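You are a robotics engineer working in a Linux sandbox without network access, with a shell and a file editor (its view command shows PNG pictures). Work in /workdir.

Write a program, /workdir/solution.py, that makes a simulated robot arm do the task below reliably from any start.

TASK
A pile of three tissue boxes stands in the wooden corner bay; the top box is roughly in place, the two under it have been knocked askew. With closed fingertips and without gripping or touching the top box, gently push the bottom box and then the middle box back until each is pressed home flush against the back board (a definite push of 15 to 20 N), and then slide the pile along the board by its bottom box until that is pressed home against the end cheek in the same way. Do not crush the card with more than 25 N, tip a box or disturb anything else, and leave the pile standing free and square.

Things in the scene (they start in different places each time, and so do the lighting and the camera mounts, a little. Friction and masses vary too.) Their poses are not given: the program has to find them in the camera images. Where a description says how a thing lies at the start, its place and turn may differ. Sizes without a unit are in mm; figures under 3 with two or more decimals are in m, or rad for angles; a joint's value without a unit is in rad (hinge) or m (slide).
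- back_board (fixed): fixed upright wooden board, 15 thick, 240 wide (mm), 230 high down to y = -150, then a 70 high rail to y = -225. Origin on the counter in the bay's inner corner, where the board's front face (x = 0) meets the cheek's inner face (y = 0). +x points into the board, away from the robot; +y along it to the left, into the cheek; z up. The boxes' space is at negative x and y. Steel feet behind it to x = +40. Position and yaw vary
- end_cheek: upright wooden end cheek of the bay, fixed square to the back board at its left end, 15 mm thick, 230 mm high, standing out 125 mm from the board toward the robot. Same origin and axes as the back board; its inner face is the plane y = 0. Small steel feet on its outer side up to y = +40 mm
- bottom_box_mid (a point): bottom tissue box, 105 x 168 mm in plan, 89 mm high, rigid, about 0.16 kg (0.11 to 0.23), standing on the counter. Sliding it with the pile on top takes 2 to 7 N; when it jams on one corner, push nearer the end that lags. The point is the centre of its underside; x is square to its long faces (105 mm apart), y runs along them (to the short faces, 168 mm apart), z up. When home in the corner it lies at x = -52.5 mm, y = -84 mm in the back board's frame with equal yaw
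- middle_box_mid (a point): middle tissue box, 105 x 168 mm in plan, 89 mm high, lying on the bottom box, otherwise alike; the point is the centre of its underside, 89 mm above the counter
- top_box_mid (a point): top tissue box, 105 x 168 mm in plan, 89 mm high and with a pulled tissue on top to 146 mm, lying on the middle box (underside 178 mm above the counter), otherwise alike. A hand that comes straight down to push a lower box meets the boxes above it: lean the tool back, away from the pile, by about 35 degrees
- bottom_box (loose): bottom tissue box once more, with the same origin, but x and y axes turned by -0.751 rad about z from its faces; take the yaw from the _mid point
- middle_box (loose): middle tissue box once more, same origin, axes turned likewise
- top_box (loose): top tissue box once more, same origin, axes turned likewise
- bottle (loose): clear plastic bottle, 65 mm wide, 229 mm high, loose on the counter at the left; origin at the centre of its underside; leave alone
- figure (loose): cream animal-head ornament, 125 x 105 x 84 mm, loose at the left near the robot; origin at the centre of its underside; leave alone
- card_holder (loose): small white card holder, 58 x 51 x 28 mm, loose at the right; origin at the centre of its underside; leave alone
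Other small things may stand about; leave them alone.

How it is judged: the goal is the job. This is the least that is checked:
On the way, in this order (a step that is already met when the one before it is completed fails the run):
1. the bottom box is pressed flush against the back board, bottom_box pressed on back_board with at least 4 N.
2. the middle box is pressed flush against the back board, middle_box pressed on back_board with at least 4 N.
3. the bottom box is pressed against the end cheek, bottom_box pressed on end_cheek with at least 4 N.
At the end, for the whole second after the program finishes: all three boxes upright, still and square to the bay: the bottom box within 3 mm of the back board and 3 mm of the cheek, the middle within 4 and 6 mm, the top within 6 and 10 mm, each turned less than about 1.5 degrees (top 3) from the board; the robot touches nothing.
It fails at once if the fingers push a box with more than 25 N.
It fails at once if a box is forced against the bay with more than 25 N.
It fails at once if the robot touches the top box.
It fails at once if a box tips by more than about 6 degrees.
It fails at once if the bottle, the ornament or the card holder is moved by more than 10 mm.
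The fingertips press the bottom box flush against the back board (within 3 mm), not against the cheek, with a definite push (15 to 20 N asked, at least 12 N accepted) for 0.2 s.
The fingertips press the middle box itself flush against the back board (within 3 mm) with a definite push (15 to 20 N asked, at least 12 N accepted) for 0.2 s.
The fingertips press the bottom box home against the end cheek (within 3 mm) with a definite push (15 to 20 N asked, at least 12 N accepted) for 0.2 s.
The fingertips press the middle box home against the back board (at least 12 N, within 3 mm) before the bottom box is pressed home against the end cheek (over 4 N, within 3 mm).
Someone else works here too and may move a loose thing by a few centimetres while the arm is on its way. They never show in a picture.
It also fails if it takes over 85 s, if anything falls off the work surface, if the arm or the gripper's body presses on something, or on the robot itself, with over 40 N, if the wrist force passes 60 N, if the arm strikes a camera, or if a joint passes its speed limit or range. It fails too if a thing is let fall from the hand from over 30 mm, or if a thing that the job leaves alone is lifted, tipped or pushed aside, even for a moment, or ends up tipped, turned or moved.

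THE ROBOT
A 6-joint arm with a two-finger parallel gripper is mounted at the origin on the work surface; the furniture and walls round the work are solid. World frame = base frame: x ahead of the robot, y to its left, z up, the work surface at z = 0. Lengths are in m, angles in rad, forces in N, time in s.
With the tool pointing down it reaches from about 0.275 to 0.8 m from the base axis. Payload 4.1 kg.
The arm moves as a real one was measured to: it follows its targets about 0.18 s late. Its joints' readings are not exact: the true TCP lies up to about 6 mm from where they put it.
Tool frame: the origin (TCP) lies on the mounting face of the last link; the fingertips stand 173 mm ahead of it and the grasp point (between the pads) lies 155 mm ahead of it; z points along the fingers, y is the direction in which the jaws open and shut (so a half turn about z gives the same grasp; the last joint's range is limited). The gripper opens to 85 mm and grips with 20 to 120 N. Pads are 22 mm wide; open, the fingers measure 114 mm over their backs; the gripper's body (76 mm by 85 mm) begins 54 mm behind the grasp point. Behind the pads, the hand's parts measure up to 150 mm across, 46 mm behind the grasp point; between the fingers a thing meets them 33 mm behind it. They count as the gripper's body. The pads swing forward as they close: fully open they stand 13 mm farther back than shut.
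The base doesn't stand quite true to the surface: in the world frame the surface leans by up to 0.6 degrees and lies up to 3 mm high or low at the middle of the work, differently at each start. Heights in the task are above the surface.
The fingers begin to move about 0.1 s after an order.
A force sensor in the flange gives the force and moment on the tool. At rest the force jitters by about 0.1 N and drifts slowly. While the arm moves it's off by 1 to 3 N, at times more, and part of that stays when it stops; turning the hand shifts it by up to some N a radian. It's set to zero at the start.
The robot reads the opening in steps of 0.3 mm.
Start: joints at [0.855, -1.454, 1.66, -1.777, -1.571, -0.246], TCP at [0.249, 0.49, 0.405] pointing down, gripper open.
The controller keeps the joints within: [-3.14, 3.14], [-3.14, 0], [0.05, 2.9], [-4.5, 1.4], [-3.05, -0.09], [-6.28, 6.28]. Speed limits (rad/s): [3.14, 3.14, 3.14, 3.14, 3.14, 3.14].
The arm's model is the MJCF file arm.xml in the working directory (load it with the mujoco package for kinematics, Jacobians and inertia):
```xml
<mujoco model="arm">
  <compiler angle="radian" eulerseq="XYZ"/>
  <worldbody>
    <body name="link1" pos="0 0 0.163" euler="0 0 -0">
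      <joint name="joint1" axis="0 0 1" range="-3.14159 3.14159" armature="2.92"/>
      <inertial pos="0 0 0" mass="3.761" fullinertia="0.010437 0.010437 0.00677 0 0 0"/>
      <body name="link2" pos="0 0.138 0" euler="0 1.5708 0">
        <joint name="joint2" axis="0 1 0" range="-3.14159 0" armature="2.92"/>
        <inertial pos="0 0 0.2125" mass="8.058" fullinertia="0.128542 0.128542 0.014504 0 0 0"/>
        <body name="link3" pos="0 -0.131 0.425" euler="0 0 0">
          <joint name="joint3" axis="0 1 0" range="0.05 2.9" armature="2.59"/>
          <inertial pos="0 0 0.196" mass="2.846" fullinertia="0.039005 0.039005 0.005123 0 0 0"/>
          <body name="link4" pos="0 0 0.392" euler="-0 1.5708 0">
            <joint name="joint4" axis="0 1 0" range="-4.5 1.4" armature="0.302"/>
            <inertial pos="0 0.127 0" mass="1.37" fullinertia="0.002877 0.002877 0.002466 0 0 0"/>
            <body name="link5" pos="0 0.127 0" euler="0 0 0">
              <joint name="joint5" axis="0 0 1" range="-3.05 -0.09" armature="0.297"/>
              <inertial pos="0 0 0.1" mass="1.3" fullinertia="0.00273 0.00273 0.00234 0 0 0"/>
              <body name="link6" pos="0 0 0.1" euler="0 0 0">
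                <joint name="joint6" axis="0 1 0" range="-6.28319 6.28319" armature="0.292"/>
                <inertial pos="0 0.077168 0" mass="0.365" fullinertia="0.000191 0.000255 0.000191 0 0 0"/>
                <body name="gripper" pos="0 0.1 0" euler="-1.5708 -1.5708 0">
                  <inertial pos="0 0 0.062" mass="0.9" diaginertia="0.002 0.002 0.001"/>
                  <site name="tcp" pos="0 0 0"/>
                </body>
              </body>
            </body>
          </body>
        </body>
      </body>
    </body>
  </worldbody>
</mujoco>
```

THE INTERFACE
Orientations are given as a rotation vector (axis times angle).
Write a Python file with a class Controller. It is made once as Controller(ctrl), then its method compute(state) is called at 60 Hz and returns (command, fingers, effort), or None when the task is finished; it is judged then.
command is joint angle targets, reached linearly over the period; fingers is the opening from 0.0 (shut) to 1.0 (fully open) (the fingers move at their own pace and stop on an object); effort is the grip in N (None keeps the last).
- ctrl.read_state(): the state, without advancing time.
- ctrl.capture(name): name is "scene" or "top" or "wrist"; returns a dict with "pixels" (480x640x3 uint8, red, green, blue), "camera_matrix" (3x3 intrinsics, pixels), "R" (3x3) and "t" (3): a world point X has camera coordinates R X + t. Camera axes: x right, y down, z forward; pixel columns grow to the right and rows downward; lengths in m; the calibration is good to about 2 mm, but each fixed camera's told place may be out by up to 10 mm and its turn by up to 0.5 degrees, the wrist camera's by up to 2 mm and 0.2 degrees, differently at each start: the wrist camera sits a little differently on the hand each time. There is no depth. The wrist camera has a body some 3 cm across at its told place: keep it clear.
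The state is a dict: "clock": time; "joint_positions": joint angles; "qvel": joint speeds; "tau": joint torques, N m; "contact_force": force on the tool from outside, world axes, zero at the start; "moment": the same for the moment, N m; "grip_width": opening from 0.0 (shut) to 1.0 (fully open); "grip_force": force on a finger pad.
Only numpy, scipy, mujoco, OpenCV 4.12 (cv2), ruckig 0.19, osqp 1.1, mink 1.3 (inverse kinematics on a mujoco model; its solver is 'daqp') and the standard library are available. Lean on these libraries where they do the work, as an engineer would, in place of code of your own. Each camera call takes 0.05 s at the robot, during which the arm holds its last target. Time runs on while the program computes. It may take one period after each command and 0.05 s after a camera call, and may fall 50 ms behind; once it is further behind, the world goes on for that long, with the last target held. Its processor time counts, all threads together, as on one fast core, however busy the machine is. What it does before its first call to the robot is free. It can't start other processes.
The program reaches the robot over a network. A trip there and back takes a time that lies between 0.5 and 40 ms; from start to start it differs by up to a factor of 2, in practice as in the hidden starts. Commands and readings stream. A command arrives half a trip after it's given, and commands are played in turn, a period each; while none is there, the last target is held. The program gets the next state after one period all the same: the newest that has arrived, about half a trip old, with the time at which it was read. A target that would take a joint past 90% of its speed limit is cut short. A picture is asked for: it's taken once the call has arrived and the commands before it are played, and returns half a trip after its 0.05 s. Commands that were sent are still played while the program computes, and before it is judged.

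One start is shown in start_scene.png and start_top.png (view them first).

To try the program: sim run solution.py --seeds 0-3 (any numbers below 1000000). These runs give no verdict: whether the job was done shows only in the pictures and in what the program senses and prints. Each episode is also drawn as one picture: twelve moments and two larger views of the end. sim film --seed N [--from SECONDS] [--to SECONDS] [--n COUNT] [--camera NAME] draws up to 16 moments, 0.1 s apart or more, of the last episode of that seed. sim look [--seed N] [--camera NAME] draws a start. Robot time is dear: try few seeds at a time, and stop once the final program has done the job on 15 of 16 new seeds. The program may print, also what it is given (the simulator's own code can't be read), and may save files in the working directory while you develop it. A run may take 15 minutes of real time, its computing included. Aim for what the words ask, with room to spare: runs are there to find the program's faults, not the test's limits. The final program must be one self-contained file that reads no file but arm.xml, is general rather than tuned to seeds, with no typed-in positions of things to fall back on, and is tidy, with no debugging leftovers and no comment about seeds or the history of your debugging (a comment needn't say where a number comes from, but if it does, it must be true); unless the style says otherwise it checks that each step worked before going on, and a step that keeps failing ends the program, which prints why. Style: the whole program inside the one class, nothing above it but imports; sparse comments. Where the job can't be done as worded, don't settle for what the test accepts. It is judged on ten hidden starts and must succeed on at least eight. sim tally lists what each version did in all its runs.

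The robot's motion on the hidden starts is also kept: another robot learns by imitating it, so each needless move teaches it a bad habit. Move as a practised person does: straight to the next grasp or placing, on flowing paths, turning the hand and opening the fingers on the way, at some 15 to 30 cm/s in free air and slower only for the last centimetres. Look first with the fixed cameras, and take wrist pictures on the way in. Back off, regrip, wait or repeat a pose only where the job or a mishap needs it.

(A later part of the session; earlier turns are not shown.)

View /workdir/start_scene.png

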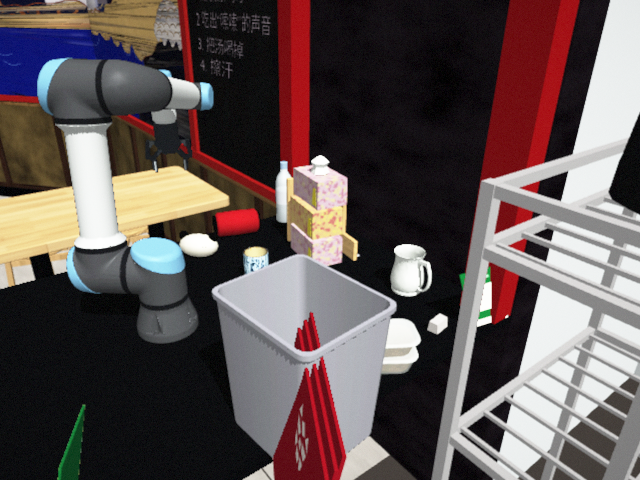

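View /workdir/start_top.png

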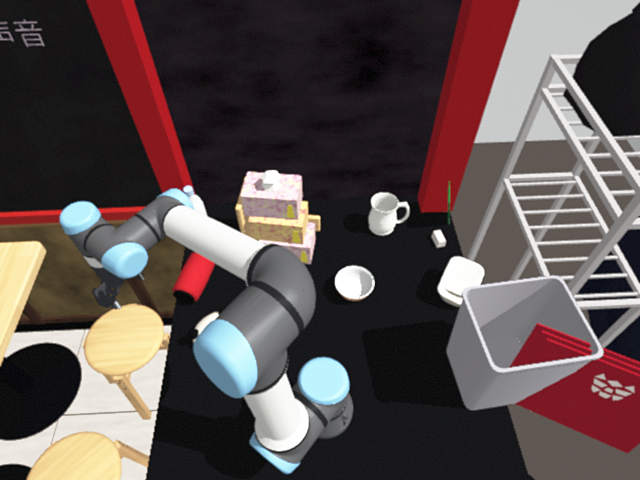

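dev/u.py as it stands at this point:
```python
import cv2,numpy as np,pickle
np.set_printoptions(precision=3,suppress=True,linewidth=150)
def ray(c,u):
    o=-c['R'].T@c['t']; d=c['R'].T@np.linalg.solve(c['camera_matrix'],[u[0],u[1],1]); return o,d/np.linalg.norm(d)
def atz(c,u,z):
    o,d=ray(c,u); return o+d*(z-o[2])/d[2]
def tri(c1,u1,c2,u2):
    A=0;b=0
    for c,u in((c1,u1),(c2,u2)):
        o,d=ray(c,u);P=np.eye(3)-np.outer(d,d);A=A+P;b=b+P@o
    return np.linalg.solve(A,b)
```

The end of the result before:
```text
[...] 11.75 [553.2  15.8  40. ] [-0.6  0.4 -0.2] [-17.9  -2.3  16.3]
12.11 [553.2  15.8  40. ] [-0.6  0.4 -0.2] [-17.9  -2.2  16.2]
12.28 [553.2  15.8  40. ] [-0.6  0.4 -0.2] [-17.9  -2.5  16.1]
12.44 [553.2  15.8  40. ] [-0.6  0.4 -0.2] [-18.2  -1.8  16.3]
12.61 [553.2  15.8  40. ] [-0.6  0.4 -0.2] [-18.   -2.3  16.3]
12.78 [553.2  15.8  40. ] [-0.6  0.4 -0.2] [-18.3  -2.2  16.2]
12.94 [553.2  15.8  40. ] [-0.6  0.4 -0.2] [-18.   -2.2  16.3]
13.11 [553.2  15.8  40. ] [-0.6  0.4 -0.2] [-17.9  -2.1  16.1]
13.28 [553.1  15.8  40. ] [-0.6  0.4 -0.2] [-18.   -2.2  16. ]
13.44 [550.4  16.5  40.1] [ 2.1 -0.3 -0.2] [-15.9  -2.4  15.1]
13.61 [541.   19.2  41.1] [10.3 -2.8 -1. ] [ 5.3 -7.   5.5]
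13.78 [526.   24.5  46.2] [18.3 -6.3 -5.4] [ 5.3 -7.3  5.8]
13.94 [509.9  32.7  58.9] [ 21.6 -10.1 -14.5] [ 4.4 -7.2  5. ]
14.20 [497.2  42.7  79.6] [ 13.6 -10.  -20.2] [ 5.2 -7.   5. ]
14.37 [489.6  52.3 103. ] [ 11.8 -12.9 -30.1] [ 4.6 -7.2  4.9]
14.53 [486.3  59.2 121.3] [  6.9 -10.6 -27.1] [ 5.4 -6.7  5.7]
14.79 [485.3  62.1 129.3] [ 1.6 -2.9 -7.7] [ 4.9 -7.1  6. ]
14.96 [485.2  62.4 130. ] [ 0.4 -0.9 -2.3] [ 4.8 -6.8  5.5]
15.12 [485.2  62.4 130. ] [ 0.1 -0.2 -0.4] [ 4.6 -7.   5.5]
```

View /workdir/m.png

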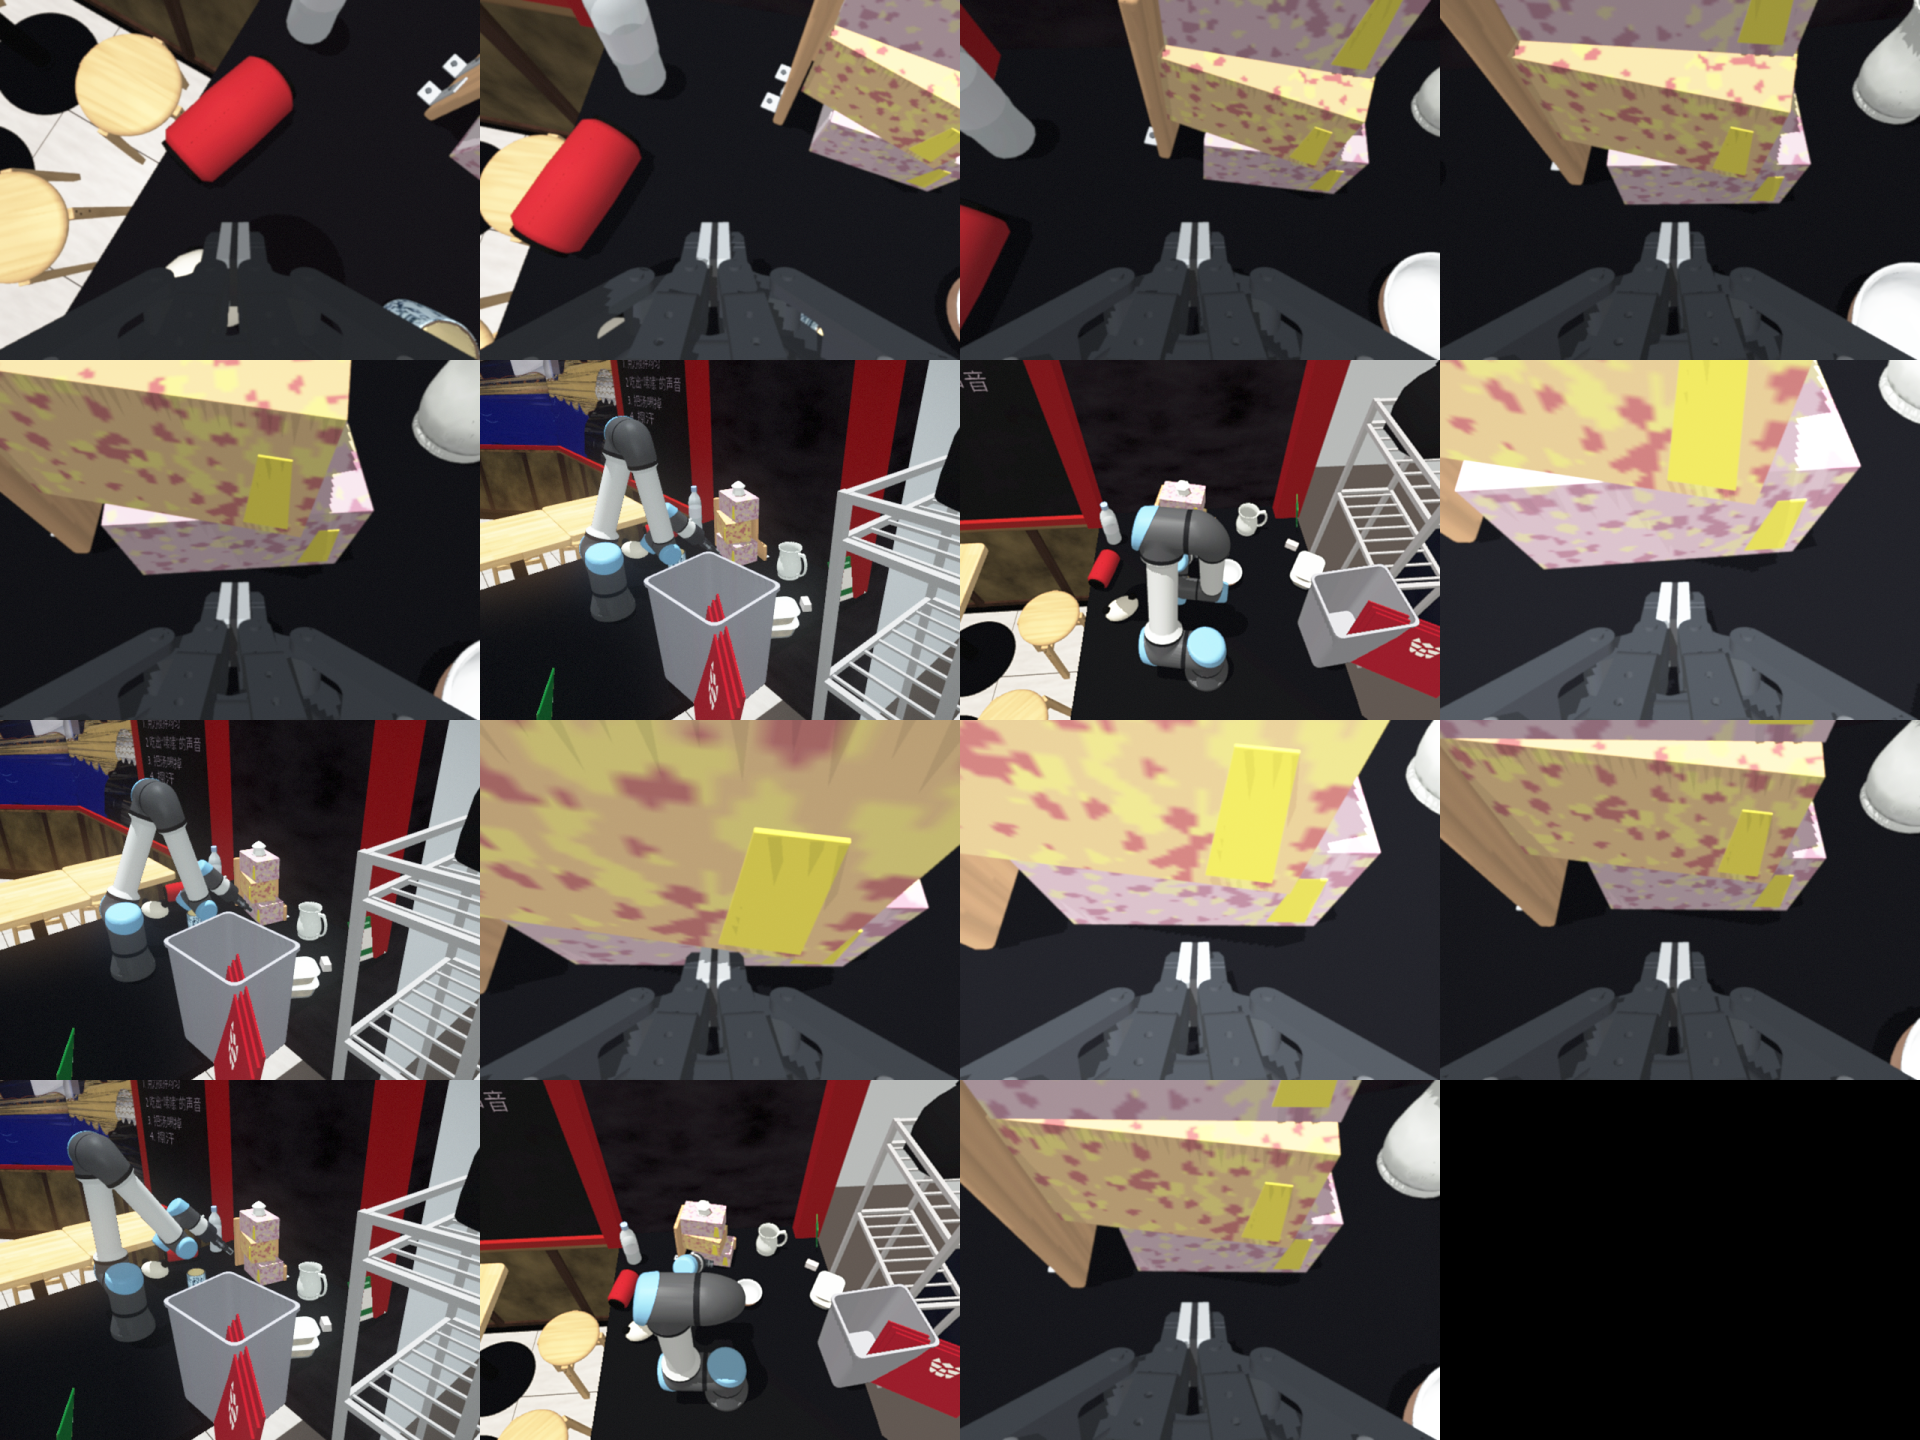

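```bash
cd /workdir; python -c "
import sys;sys.path.insert(0,'dev')
from u import *
from scipy.optimize import least_squares
from scipy.signal import lfilter
P,L=pickle.load(open('data/p0.pkl','rb'))
t=np.arange(0,15,.002)
sel=((L[:,0]>4.5)&(L[:,0]<7.6))|((L[:,0]>13.65)&(L[:,0]<13.95))|((L[:,0]<1.4))
def f(p):
  u=np.interp(t-p[0],L[:,0],L[:,1])-L[0,1]
  for T in p[1:]:
    a=np.exp(-.002/T);u=lfilter([1-a],[1,-a],u)
  return (np.interp(L[:,0],t,u)+L[0,1]-L[:,4])[sel]*1e3
r=least_squares(f,[.05,.1,.03],bounds=(1e-3,1));print(r.x,r.fun.std())
for l in L[(L[:,0]>10.7)&(L[:,0]<11.3)]: print('%.3f'%l[0],l[1]*1e3,l[4]*1e3,l[7:10])
print(np.diff(L[:40,0]))
cv2.imwrite('m.png',np.hstack([P[3][2]['pixels'],P[5][2]['pixels'],cv2.resize(P[7][2]['pixels'][140:300,180:393],(640,480),interpolation=cv2.INTER_CUBIC)])[...,::-1])
"
```

View /workdir/m.png

View /workdir/pics/film_17_0.png

```text
[0.124 0.096 0.007] 0.19891166224544898
10.717 552.7425737119406 551.971906044617 [ 1.079 -4.753  7.631]
10.733 552.7911511679404 552.0159481456194 [ 0.967 -4.813  6.953]
10.750 552.8397286239402 552.0652689051766 [ 0.644 -4.584  7.368]
10.767 552.8883060799401 552.1147842200894 [ 0.771 -4.588  7.536]
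10.783 552.93688353594 552.1588232661946 [ 0.791 -4.988  7.412]
10.800 552.9854609919398 552.2081406923378 [ 0.797 -4.685  7.212]
10.817 553.0340384479397 552.2583660086013 [ 0.608 -4.625  7.351]
10.833 553.0826159039394 552.2956953803056 [-1.278 -4.307  8.287]
10.850 553.1311933599393 552.3267361492711 [-2.714 -3.902  8.857]
10.867 553.1797708159392 552.340629450085 [-3.778 -3.748  9.651]
10.883 553.1797708159392 552.3629895218664 [-5.065 -3.515 10.576]
10.900 553.1797708159392 552.3858677881119 [-5.92  -3.278 10.94 ]
10.917 553.1797708159392 552.4010108099684 [-7.079 -3.273 11.274]
10.933 553.1797708159392 552.423174571564 [-8.163 -3.307 11.596]
10.950 553.1797708159392 552.4445048462749 [-9.451 -2.919 12.326]
10.967 553.1797708159392 552.4621215584891 [-10.678  -2.669  12.947]
10.983 553.1797708159392 552.4828368395666 [-11.366  -2.609  13.359]
11.000 553.1797708159392 552.4996194324726 [-12.27   -2.429  13.517]
11.017 553.1797708159392 552.5127885634463 [-13.324  -2.478  14.074]
11.033 553.1797708159392 552.5266711128941 [-14.221  -2.456  14.635]
11.050 553.1797708159392 552.5361069929487 [-14.649  -2.187  14.839]
11.067 553.1797708159392 552.5411914577616 [-15.146  -1.996  14.988]
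11.083 553.1797708159392 552.5521743974937 [-15.569  -2.392  15.031]
11.100 553.1797708159392 552.5526173085743 [-15.979  -2.438  15.494]
11.117 553.1797708159392 552.5578010564951 [-16.584  -2.213  15.506]
11.133 553.1797708159392 552.565785214494 [-16.376  -2.505  15.513]
11.150 553.1797708159392 552.5679702891529 [-16.814  -2.008  15.458]
11.167 553.1797708159392 552.5722217363623 [-17.302  -2.052  15.955]
11.183 553.1797708159392 552.5759543955226 [-17.051  -1.989  15.807]
11.200 553.1797708159392 552.5804006898377 [-17.131  -2.     16.035]
11.217 553.1797708159392 552.5786581725463 [-17.67   -1.774  15.518]
11.233 553.1797708159392 552.5823908267399 [-17.279  -1.763  15.957]
11.250 553.1797708159392 552.5808431578919 [-17.501  -2.124  16.009]
11.267 553.1797708159392 552.5868371030738 [-17.599  -1.904  16.103]
11.283 553.1797708159392 552.5838415647402 [-17.554  -2.171  15.982]
[0.183 0.017 0.017 0.017 0.017 0.017 0.017 0.017 0.017 0.017 0.017 0.017 0.017 0.017 0.017 0.017 0.017 0.017 0.017 0.017 0.017 0.017 0.017 0.017
 0.017 0.017 0.017 0.017 0.017 0.017 0.017 0.017 0.017 0.017 0.017 0.017 0.017 0.017 0.017]
```

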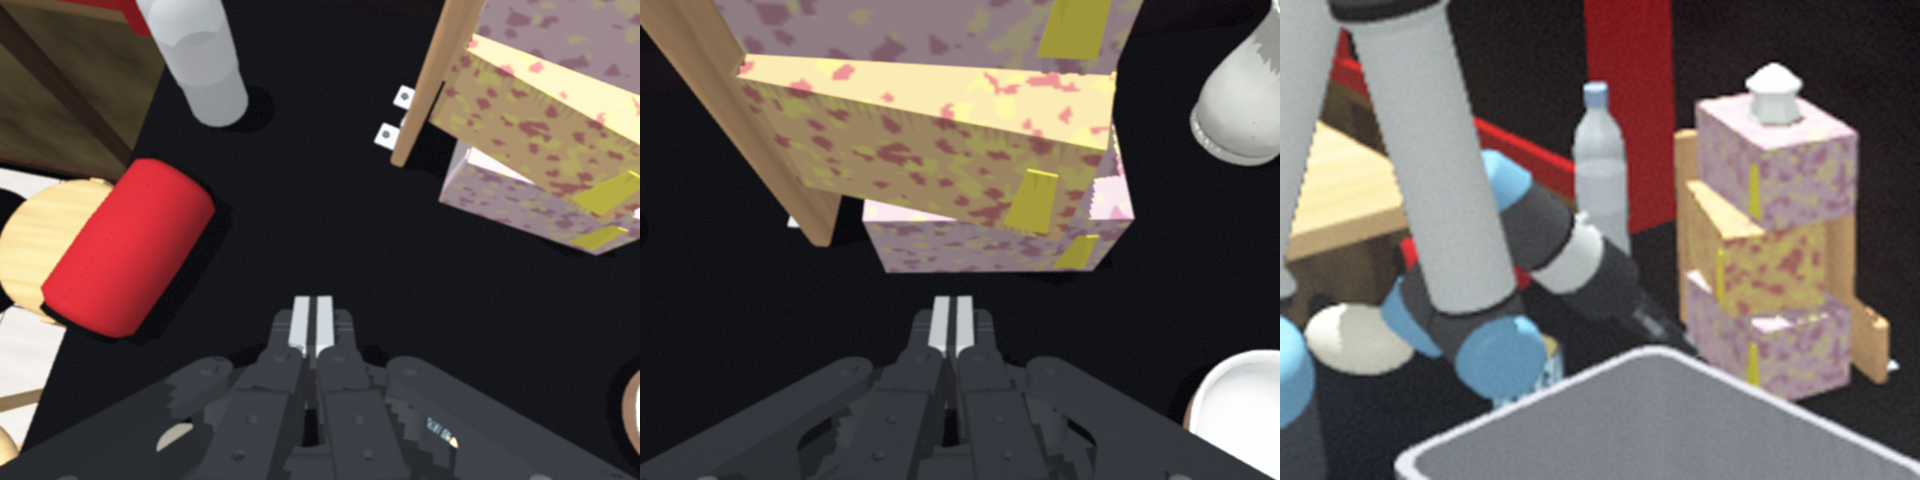

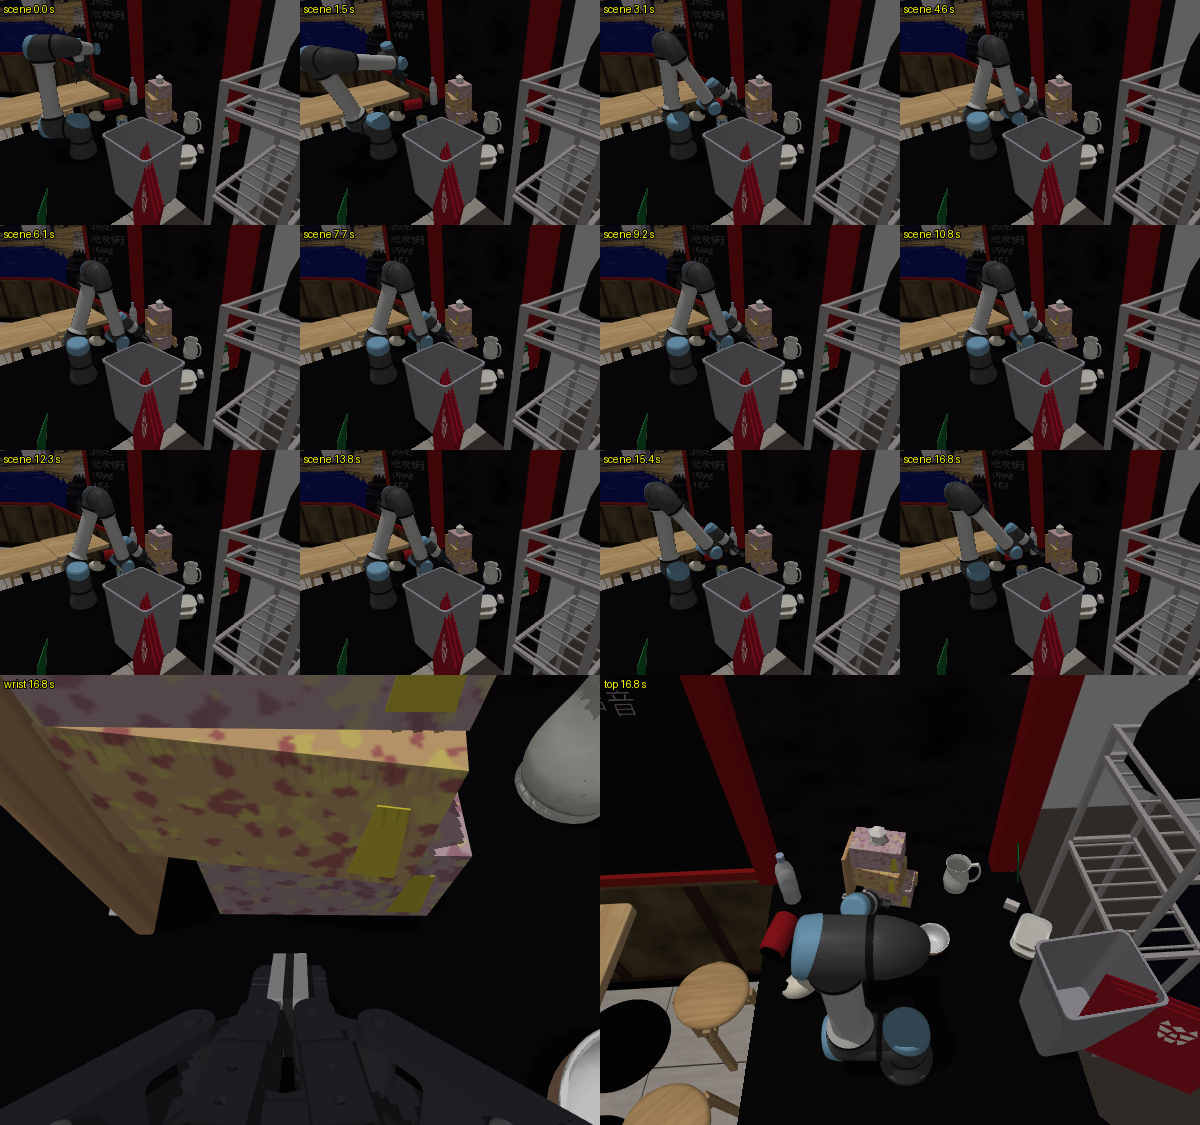

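```bash
cd /workdir; cat > dev/vis.py <<'E'
import itertools
import cv2
import mujoco
import numpy as np
from scipy.spatial.transform import Rotation


class Controller:
    DEPTH, LENGTH, HEIGHT = 0.105, 0.168, 0.089
    # Cuboids as (low corner, high corner): three boxes and the tissue in their own frames, then cheek, board, rail.
    SOLIDS = np.array([[[-.0525, -.084, 0], [.0525, .084, .089]]] * 3 + [
        [[-.032, -.036, .089], [.032, .036, .148]],
        [[-.125, 0, 0], [0, .015, .23]],
        [[0, -.15, 0], [.015, .015, .23]],
        [[0, -.225, 0], [.015, -.15, .07]]])
    DARK, PINK, WARM, UNKNOWN = range(4)
    TINT = np.array([PINK, WARM, PINK, UNKNOWN, WARM, WARM, WARM, DARK])
    # Estimate: bay place and turn, each box's x, y, yaw in the bay, error of the arm's readings, camera errors.
    BAY, TURN, BOXES, SLIP = slice(0, 3), slice(3, 6), slice(6, 15), slice(15, 18)
    CAMERA = {'scene': slice(18, 24), 'top': slice(24, 30), 'wrist': slice(30, 36)}

    def sample_edges(self):
        rows = []
        for solid in (0, 1, 2, 4, 5, 6):
            low, high = self.SOLIDS[solid]
            for axis, sides in itertools.product(range(3), itertools.product((0, 1), repeat=2)):
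                along = np.eye(3)[axis]
                start = np.where(np.insert(sides, axis, 0), high, low)
                count = int((high - low)[axis] / 0.011)
                rows += [np.r_[solid, start + along * (high - low) * (i + 1) / (count + 1), along] for i in range(count)]
        rows = np.array(rows)
        return rows[:, 0].astype(int), rows[:, 1:4], rows[:, 4:]

    def frames(self, x):
        """World rotation and origin of each solid."""
        bay = Rotation.from_euler('ZYX', x[self.TURN][::-1]).as_matrix()
        boxes = x[self.BOXES].reshape(3, 3)[[0, 1, 2, 2]]
        turns = Rotation.from_rotvec(np.outer(np.r_[boxes[:, 2], 0, 0, 0], [0, 0, 1])).as_matrix()
        places = np.zeros((7, 3))
        places[:4] = np.c_[boxes[:, :2], self.HEIGHT * np.array([0, 1, 2, 2])]
        return bay @ turns, places @ bay.T + x[self.BAY]

    def camera(self, x, view):
        """Corrected rotation and centre of a view's camera."""
        error = x[self.CAMERA[view['name']]]
        centre = -view['R'].T @ (view['t'] - error[3:])
        if view['name'] == 'wrist':
            centre = centre - x[self.SLIP]
        return cv2.Rodrigues(error[:3])[0] @ view['R'], centre

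    @staticmethod
    def project(K, R, centre, points):
        seen = (points - centre) @ R.T
        depth = np.maximum(seen[:, 2], 1e-3)
        return seen[:, :2] / depth[:, None] * K[0, 0] + K[:2, 2], depth

    def cast(self, turns, places, K, R, centre, pixels):
        """First solid (-1 for none), its face and its depth along each pixel's ray."""
        rays = np.c_[(pixels - K[:2, 2]) / K[0, 0], np.ones(len(pixels))] @ R
        inverse = 1 / (turns.transpose(2, 0, 1) @ rays.T + 1e-12)
        origin = np.einsum('sij,si->js', turns, centre - places)
        a, b = ((self.SOLIDS[:, side].T - origin)[..., None] * inverse for side in (0, 1))
        near = np.minimum(a, b)
        entry = near.max(0)
        depth = np.where((entry < np.maximum(a, b).min(0)) & (entry > 0), entry, np.inf)
        solid, each = depth.argmin(0), np.arange(len(pixels))
        depth = depth[solid, each]
        return np.where(np.isfinite(depth), solid, -1), near[:, solid, each].argmax(0), depth

    def prepare(self, name, view, joints):
        """Add to a picture the mask of the pixels that the robot doesn't hide."""
        tip, R = self.forward(joints)
        K, centre = view['camera_matrix'], -view['R'].T @ view['t']
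        clear = np.ones(view['pixels'].shape[:2], np.uint8)
        if name == 'wrist':
            u, v = view['tip']
            outline = [[u - 55, v - 18], [u + 55, v - 18], [u + 55, v + 40], [u + 125, v + 40], [u + 400, v + 160],
                       [u + 400, v + 400], [u - 400, v + 400], [u - 400, v + 160], [u - 125, v + 40], [u - 55, v + 40]]
            cv2.fillPoly(clear, [np.int32(outline)], 0)
        else:
            chain = np.vstack([self.data.xpos[1:7], self.data.site_xpos[0], tip - 0.06 * R[:, 2], tip])
            elbow = chain[2] + 0.131 * self.data.xmat[2].reshape(3, 3)[:, 1]
            chain = np.insert(chain, 2, elbow, axis=0)
            pixels, depth = self.project(K, view['R'], centre, chain)
            for i, radius in enumerate((.08, .075, .075, .06, .06, .06, .055, .065, .03)):
                width = int(2 * radius * K[0, 0] / depth[i:i + 2].min())
                cv2.line(clear, tuple(np.int32(pixels[i])), tuple(np.int32(pixels[i + 1])), 0, width)
        return dict(view, name=name, clear=clear)

    @staticmethod
    def tints(colours):
        """How far each colour counts as dark, pink or warm (the yellow box and the wood)."""
        red, green, blue = np.moveaxis(colours, -1, 0)
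        lit = np.clip((green - 60) / 30, 0, 1)
        warm = np.clip(((green - blue) / (red + 1) - 0.08) / 0.08, 0, 1)
        coloured = np.maximum(np.clip(((red - green) / (red + 1) - 0.01) / 0.04, 0, 1), np.clip((red - 240) / 10, 0, 1))
        return np.stack([1 - lit, lit * (1 - warm) * coloured, lit * warm])

    def match_edges(self, x, view, reach, fine):
        """Search across each visible model edge, up to reach, for the edge in the picture."""
        K = view['camera_matrix']
        turns, places = self.frames(x)
        R, centre = self.camera(x, view)
        solid, local, along = self.edges
        points = np.einsum('nij,nj->ni', turns[solid], local) + places[solid]
        pixel, depth = self.project(K, R, centre, points)
        tangent = self.project(K, R, centre, points + 0.001 * np.einsum('nij,nj->ni', turns[solid], along))[0] - pixel
        keep = (np.abs(pixel - [320, 240]) < [312, 232]).all(1) & (depth > 0.04)
        keep[keep] = view['clear'][tuple(np.int32(pixel[keep]).T[::-1])] > 0
        solid, points, pixel, depth, tangent = (a[keep] for a in (solid, points, pixel, depth, tangent))
        normal = tangent[:, ::-1] * [1, -1] / np.linalg.norm(tangent, axis=1, keepdims=True)
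        step = np.maximum(0.5, K[0, 0] / depth * reach / 12)
        probes = np.vstack([pixel, pixel - 2 * normal, pixel + 2 * normal])
        hit, face, distance = (a.reshape(3, -1) for a in self.cast(turns, places, K, R, centre, probes))
        flip = hit[1] != solid
        inner, outer = np.where(flip, hit[2], hit[1]), np.where(flip, hit[1], hit[2])
        normal[flip] *= -1
        inside, outside = self.TINT[solid], self.TINT[outer]
        keep = (distance[0] > depth - 0.001) & (inner == solid) & (outside != self.UNKNOWN)
        crease = (outer == solid) & (face[1] != face[2]) & ((face[1] == 2) | (face[2] == 2))
        keep &= (inside != outside) | (fine & crease & (solid < 3))
        solid, points, pixel, depth, tangent, normal, step, inside, outside, face = (
            a[keep] for a in (solid, points, pixel, depth, tangent, normal, step, inside, outside, face.T))
        if not keep.any():
            return solid, points, normal, np.zeros(0), np.zeros(0), np.zeros(0)

        half = 12 if view['name'] == 'wrist' else int(np.clip(np.ceil(K[0, 0] / depth.mean() * reach / .5), 3, 12))
        offsets = np.arange(-half - 5, half + 6)
        across = (step[:, None] * offsets)[..., None] * normal[:, None]
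        strips = np.float32([pixel[:, None] + across + mm * tangent[:, None] for mm in (-5, -2.5, 0, 2.5, 5)])
        colours = cv2.remap(view['pixels'], strips.reshape(-1, len(offsets), 2), None, cv2.INTER_LINEAR,
                            borderMode=cv2.BORDER_REPLICATE).reshape(5, len(solid), -1, 3).mean(0, dtype=np.float32)
        clear = cv2.remap(view['clear'], strips[2], None, cv2.INTER_NEAREST)
        each = np.arange(len(solid))
        tints = self.tints(colours)
        own = tints[inside, each]
        own = own - np.where(outside == self.DARK, 0.5 * tints[self.DARK].T, tints[outside, each].T).T
        kernel = np.float32([[1] * 5 + [0] + [-1] * 5])
        score = cv2.filter2D(own, -1, kernel / 7.5)
        if fine:
            slope = cv2.filter2D(colours, -1, np.float32([[1, 2, 0, -2, -1]]) / 3)
            sign = np.where(face[:, 1] == 2, 1, -1) * np.where(flip[keep], -1, 1)
            brighter = np.maximum(slope[..., 1] * sign[:, None], 0) / 40
            chroma = np.abs(slope[..., 1] - slope[..., 2]) / 15
            sharp = np.where((outside == self.DARK)[:, None], np.maximum(slope[..., 0], 0) / 40, chroma)
            score = np.where((inside == outside)[:, None], brighter, sharp * np.clip(score / 0.5, 0, 1))
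        score = (score * cv2.erode(clear, np.ones((1, 7))))[:, 4:-4]
        offsets = offsets[4:-4]
        best = 1 + (score * (1 - 0.4 * (offsets / half) ** 2))[:, 1:-1].argmax(1)
        left, peak, right = (score[each, best + i] for i in (-1, 0, 1))
        shift = np.clip(0.5 * (right - left) / np.maximum(2 * peak - left - right, 1e-6), -1, 1)
        found = pixel + normal * ((offsets[best] + shift) * step)[:, None]
        return solid, points, normal, (found * normal).sum(1), np.clip((peak - 0.25) / 0.4, 0, 1), depth

    def edge_equations(self, x, view, reach, fine):
        """Weighted Jacobian and residuals of one view, and how well each sample agrees."""
        solid, points, normal, found, trust, depth = self.match_edges(x, view, reach, fine)
        K = view['camera_matrix']
        places = self.frames(x)[1]
        R, centre = self.camera(x, view)
        seen = (points - centre) @ R.T
        residual = found - (self.project(K, R, centre, points)[0] * normal).sum(1)
        scale = K[0, 0] / seen[:, 2]
        in_camera = scale[:, None] * np.c_[normal, -(normal * seen[:, :2]).sum(1) / seen[:, 2]]
        in_world = in_camera @ R
        heading = cv2.Rodrigues(np.array([0, 0, x[5]]))[0]
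        J = np.zeros((len(solid), len(x)))
        J[:, self.BAY] = in_world
        J[:, self.TURN] = np.cross(points - x[self.BAY], in_world) @ heading
        moves = np.c_[(in_world @ heading)[:, :2], np.cross(points - places[solid], in_world)[:, 2]]
        J[:, self.BOXES] = ((solid[:, None] == np.arange(3))[..., None] * moves[:, None]).reshape(-1, 9)
        J[:, self.CAMERA[view['name']]] = np.c_[np.cross(seen, in_camera), -in_camera]
        if view['name'] == 'wrist':
            J[:, self.SLIP] = in_world
        spread = np.hypot(0.5, scale * reach / (5 if fine else 2))
        agreement = trust / (1 + (residual / spread) ** 2)
        weight = np.sqrt(agreement) / (2 * spread)
        view['dbg'] = (self.project(K, R, centre, points)[0], normal, residual, agreement)
        return J * weight[:, None], residual * weight, np.c_[solid, agreement]

    def fit(self, x, prior, covariance, views, reaches):
        """Iterated Kalman update on the edges; yields after each view so that the arm can keep moving."""
        certainty = np.linalg.inv(covariance)
        for reach in reaches:
            H, g, samples = certainty.copy(), certainty @ (prior - x), []
            for view in views:
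                J, residual, agreement = self.edge_equations(x, view, reach, reach < 0.007)
                H += J.T @ J
                g += J.T @ residual
                samples.append(agreement)
                yield
            x = x + np.linalg.solve(H, g)
        solid, agreement = np.vstack(samples).T
        part = np.minimum(solid, 3).astype(int)
        return x, np.linalg.inv(H), np.bincount(part, agreement, 4) / np.maximum(np.bincount(part, minlength=4), 8)

    def find_pile(self, views):
        """The place within reach whose column looks pink, yellow, pink in both fixed cameras."""
        grid = np.mgrid[0.25:0.85:0.01, -0.6:0.6:0.01].reshape(2, -1).T
        votes = np.ones(len(grid))
        for view in views:
            tints = self.tints(np.float32(cv2.resize(view['pixels'], None, fx=0.25, fy=0.25, interpolation=cv2.INTER_AREA)))
            for level, floor in ((0, 0.5), (1, 0.2), (2, 0.02)):
                points = np.c_[grid, np.full(len(grid), (level + 0.5) * self.HEIGHT + 0.03)]
                pixels = self.project(view['camera_matrix'], view['R'], -view['R'].T @ view['t'], points)[0]
                share = cv2.blur(tints[self.TINT[level]], (7, 5))
                votes *= floor + cv2.remap(share, np.float32(pixels[None] / 4 - 0.375), None, cv2.INTER_LINEAR)[0]
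        return grid[votes.argmax()]

    def locate(self, views):
        centre = self.find_pile(views)
        spread = np.r_[.05, .05, .002, .005, .005, .3, .03, .04, .15, .03, .03, .15, .006, .008, .04, [.003] * 3,
                       ([.005] * 3 + [.006] * 3) * 2, [.004] * 3, [.0012] * 3]
        covariance = np.diag(spread ** 2)
        trials = []
        for yaw in (-0.3, 0, 0.3):
            x = np.zeros(36)
            x[self.BOXES] = [-.075, -.125, 0, -.07, -.098, 0, -.056, -.09, 0]
            x[:2] = centre + cv2.Rodrigues(np.array([0., 0, yaw]))[0][:2, :2] @ [.06, .095]
            x[5] = yaw
            rigid = np.diag(np.where((np.arange(36) >= 6) & (np.arange(36) < 15), spread / 10, spread) ** 2)
            y = (yield from self.fit(x, x, rigid, views, (.04, .03, .025)))[0]
            trials.append((yield from self.fit(y, x, covariance, views, (.025, .02, .015, .01))) + (x,))
        y, _, _, x = max(trials, key=lambda t: t[2].sum())
        self.dbg = centre, [t[2].sum() for t in trials]
        return (yield from self.fit(y, x, covariance, views, (.01, .008, .006, .005, .004, .004)))

    def forward(self, joints):
        self.data.qpos[:] = joints
        mujoco.mj_kinematics(self.model, self.data)
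        R = self.data.site_xmat[0].reshape(3, 3).copy()
        return self.data.site_xpos[0] + 0.173 * R[:, 2], R
E
cat >> dev/u.py <<'E'
import mujoco,time
def drain(g):
    try:
        while True: next(g)
    except StopIteration as e: return e.value
def make(C):
    c=C.__new__(C); c.model=mujoco.MjModel.from_xml_path('arm.xml'); c.data=mujoco.MjData(c.model); c.edges=c.sample_edges(); return c
Q0=np.array([0.855,-1.454,1.66,-1.777,-1.571,-0.246])
def draw(c,x,v,size=440):
    K=v['camera_matrix']; T,P=c.frames(x); R,ce=c.camera(x,v)
    im=v['pixels'][...,::-1].copy(); im[v['clear']==0]//=2
    if v['name']=='wrist': o=np.array([0,-80]); s=size/640
    else:
        o=c.project(K,R,ce,P[1:2]+[0,0,.05])[0][0]-70; s=size/140
    im=cv2.warpAffine(im,np.array([[s,0,-o[0]*s],[0,s,-o[1]*s]]),(size,size),flags=cv2.INTER_CUBIC)
    so,lo,_=c.edges; pts=np.einsum('nij,nj->ni',T[so],lo)+P[so]; px,d=c.project(K,R,ce,pts)
    vis=c.cast(T,P,K,R,ce,px)[2]>d-.001
    for p,k in zip(px[vis],so[vis]):
        if np.abs(p).max()<2000: cv2.circle(im,tuple(np.int32((p-o)*s*16)),22,[(0,255,0),(255,0,0),(0,128,0),0,(0,0,255),(0,0,255),(0,0,255)][k],-1,cv2.LINE_AA,4)
    return im
def tile(ims,n):
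    ims=list(ims)+[ims[0]*0]*(-len(ims)%n)
    return np.vstack([np.hstack(ims[i:i+n]) for i in range(0,len(ims),n)])
def show(x): return 'bay %s yaw %.2f | '%((x[:3]*1e3).round(1),np.degrees(x[5]))+' '.join('[%6.1f %6.1f %5.1f]'%(b[0]*1e3+52.5,b[1]*1e3+84,np.degrees(b[2])) for b in x[6:15].reshape(3,3))
E
cat > dev/t1.py <<'E'
import sys;sys.path.insert(0,'dev')
from u import *
from vis import Controller
c=make(Controller);ims=[]
for i in range(16):
    d=pickle.load(open(f'data/i{i}.pkl','rb')); V=[c.prepare(n,d[n],Q0) for n in('scene','top')]
    t=time.process_time(); x,P,q=drain(c.locate(V)); print(i,show(x),q.round(2),np.round(c.dbg[1],2),'%.2f'%(time.process_time()-t))
    ims+=[draw(c,x,v,330) for v in V]
cv2.imwrite('m.png',tile(ims,6))
E
export OMP_NUM_THREADS=1; python dev/t1.py
```

View /workdir/m.png

```text
0 bay [690.  119.3   0.5] yaw -14.89 | [ -29.7  -46.2   6.2] [ -28.1  -12.7  -9.2] [   1.2   -7.4   0.6] [0.58 0.74 0.74 0.69] [3.35 3.17 1.96] 0.38
1 bay [649.1 269.   -0. ] yaw 1.68 | [ -37.5  -59.4  -0.5] [ -27.4  -23.7   1.1] [  -0.6   -3.9   0.1] [0.74 0.72 0.73 0.56] [1.71 3.52 3.48] 0.32
2 bay [690.7 142.3   0.3] yaw -13.34 | [ -32.6  -51.6  -9.0] [ -33.2  -16.7  -4.8] [   0.6   -4.9   0.7] [0.61 0.62 0.71 0.68] [3.25 3.2  1.51] 0.38
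3 bay [629.6 163.2  -0.4] yaw -4.21 | [ -42.6  -60.1  -5.9] [ -28.1  -22.5   0.1] [  -2.1   -4.9   0.2] [0.57 0.69 0.7  0.78] [3.24 3.05 2.34] 0.33
4 bay [655.8 227.6  -0. ] yaw -13.22 | [ -32.5  -59.9  -5.9] [ -23.4  -16.7   0.5] [   0.8   -3.8   0.7] [0.7  0.66 0.78 0.56] [3.29 3.23 1.82] 0.32
5 bay [650.5 185.1  -0.4] yaw -9.62 | [ -40.7  -60.1  -8.7] [ -35.6  -12.1  -3.9] [   1.0   -2.9   0.4] [0.51 0.62 0.6  0.68] [2.84 2.99 1.53] 0.36
6 bay [677.8 167.9   0.4] yaw -7.86 | [ -28.3  -54.4  -2.3] [ -28.3  -20.9   7.5] [  -1.1   -1.4   1.0] [0.71 0.69 0.73 0.7 ] [3.26 3.3  2.39] 0.39
7 bay [624.8 261.2   0.3] yaw -10.76 | [ -38.7  -50.3   7.8] [ -26.0  -19.4  -2.9] [  -0.3   -7.0   0.5] [0.62 0.67 0.65 0.54] [3.23 3.23 3.18] 0.37
8 bay [630.4 209.3   0.1] yaw -1.13 | [ -29.6  -61.2  -1.4] [ -36.9  -19.6  -2.9] [  -0.4   -8.0   0.0] [0.68 0.6  0.7  0.65] [2.88 2.97 2.89] 0.33
9 bay [658.9 104.    0.4] yaw -0.80 | [ -31.2  -46.7   8.5] [ -37.5  -17.4  -7.7] [  -1.0   -2.3   0.5] [0.69 0.75 0.77 0.78] [3.34 3.28 3.23] 0.35
10 bay [667.9  99.9   0.4] yaw -11.82 | [ -33.0  -64.6   6.8] [ -29.9  -11.3  -2.0] [   1.3   -2.9  -0.0] [0.56 0.64 0.75 0.65] [2.66 3.01 1.52] 0.36
11 bay [644.5 133.7  -0.5] yaw -14.10 | [ -22.4  -29.0   2.4] [ -22.8  -16.1   0.8] [  -1.4   -6.3   0.8] [0.27 0.45 0.76 0.68] [2.11 3.04 1.65] 0.31
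12 bay [626.6 257.7   0. ] yaw -11.16 | [ -37.6  -66.5  -7.9] [ -25.3  -13.8   2.0] [  -1.3   -6.6   0.2] [0.64 0.67 0.63 0.59] [3.02 3.11 3.01] 0.30
13 bay [702.2 160.5   0.4] yaw -9.98 | [ -41.5  -45.2 -10.0] [ -23.3  -10.1   6.5] [   0.4   -4.9   0.3] [0.79 0.68 0.77 0.71] [3.26 3.1  2.9 ] 0.35
14 bay [647.1 215.    0.4] yaw 0.58 | [ -35.5  -58.2   6.5] [ -31.4  -21.3  -3.5] [  -2.3   -3.4   0.6] [0.64 0.47 0.7  0.72] [1.49 3.25 3.24] 0.36
15 bay [670.1 169.   -0.2] yaw -13.99 | [ -33.1  -65.4  -2.2] [ -30.5  -12.1   7.2] [   0.3   -1.9   0.6] [0.5  0.65 0.7  0.68] [3.2  3.21 1.41] 0.27
```

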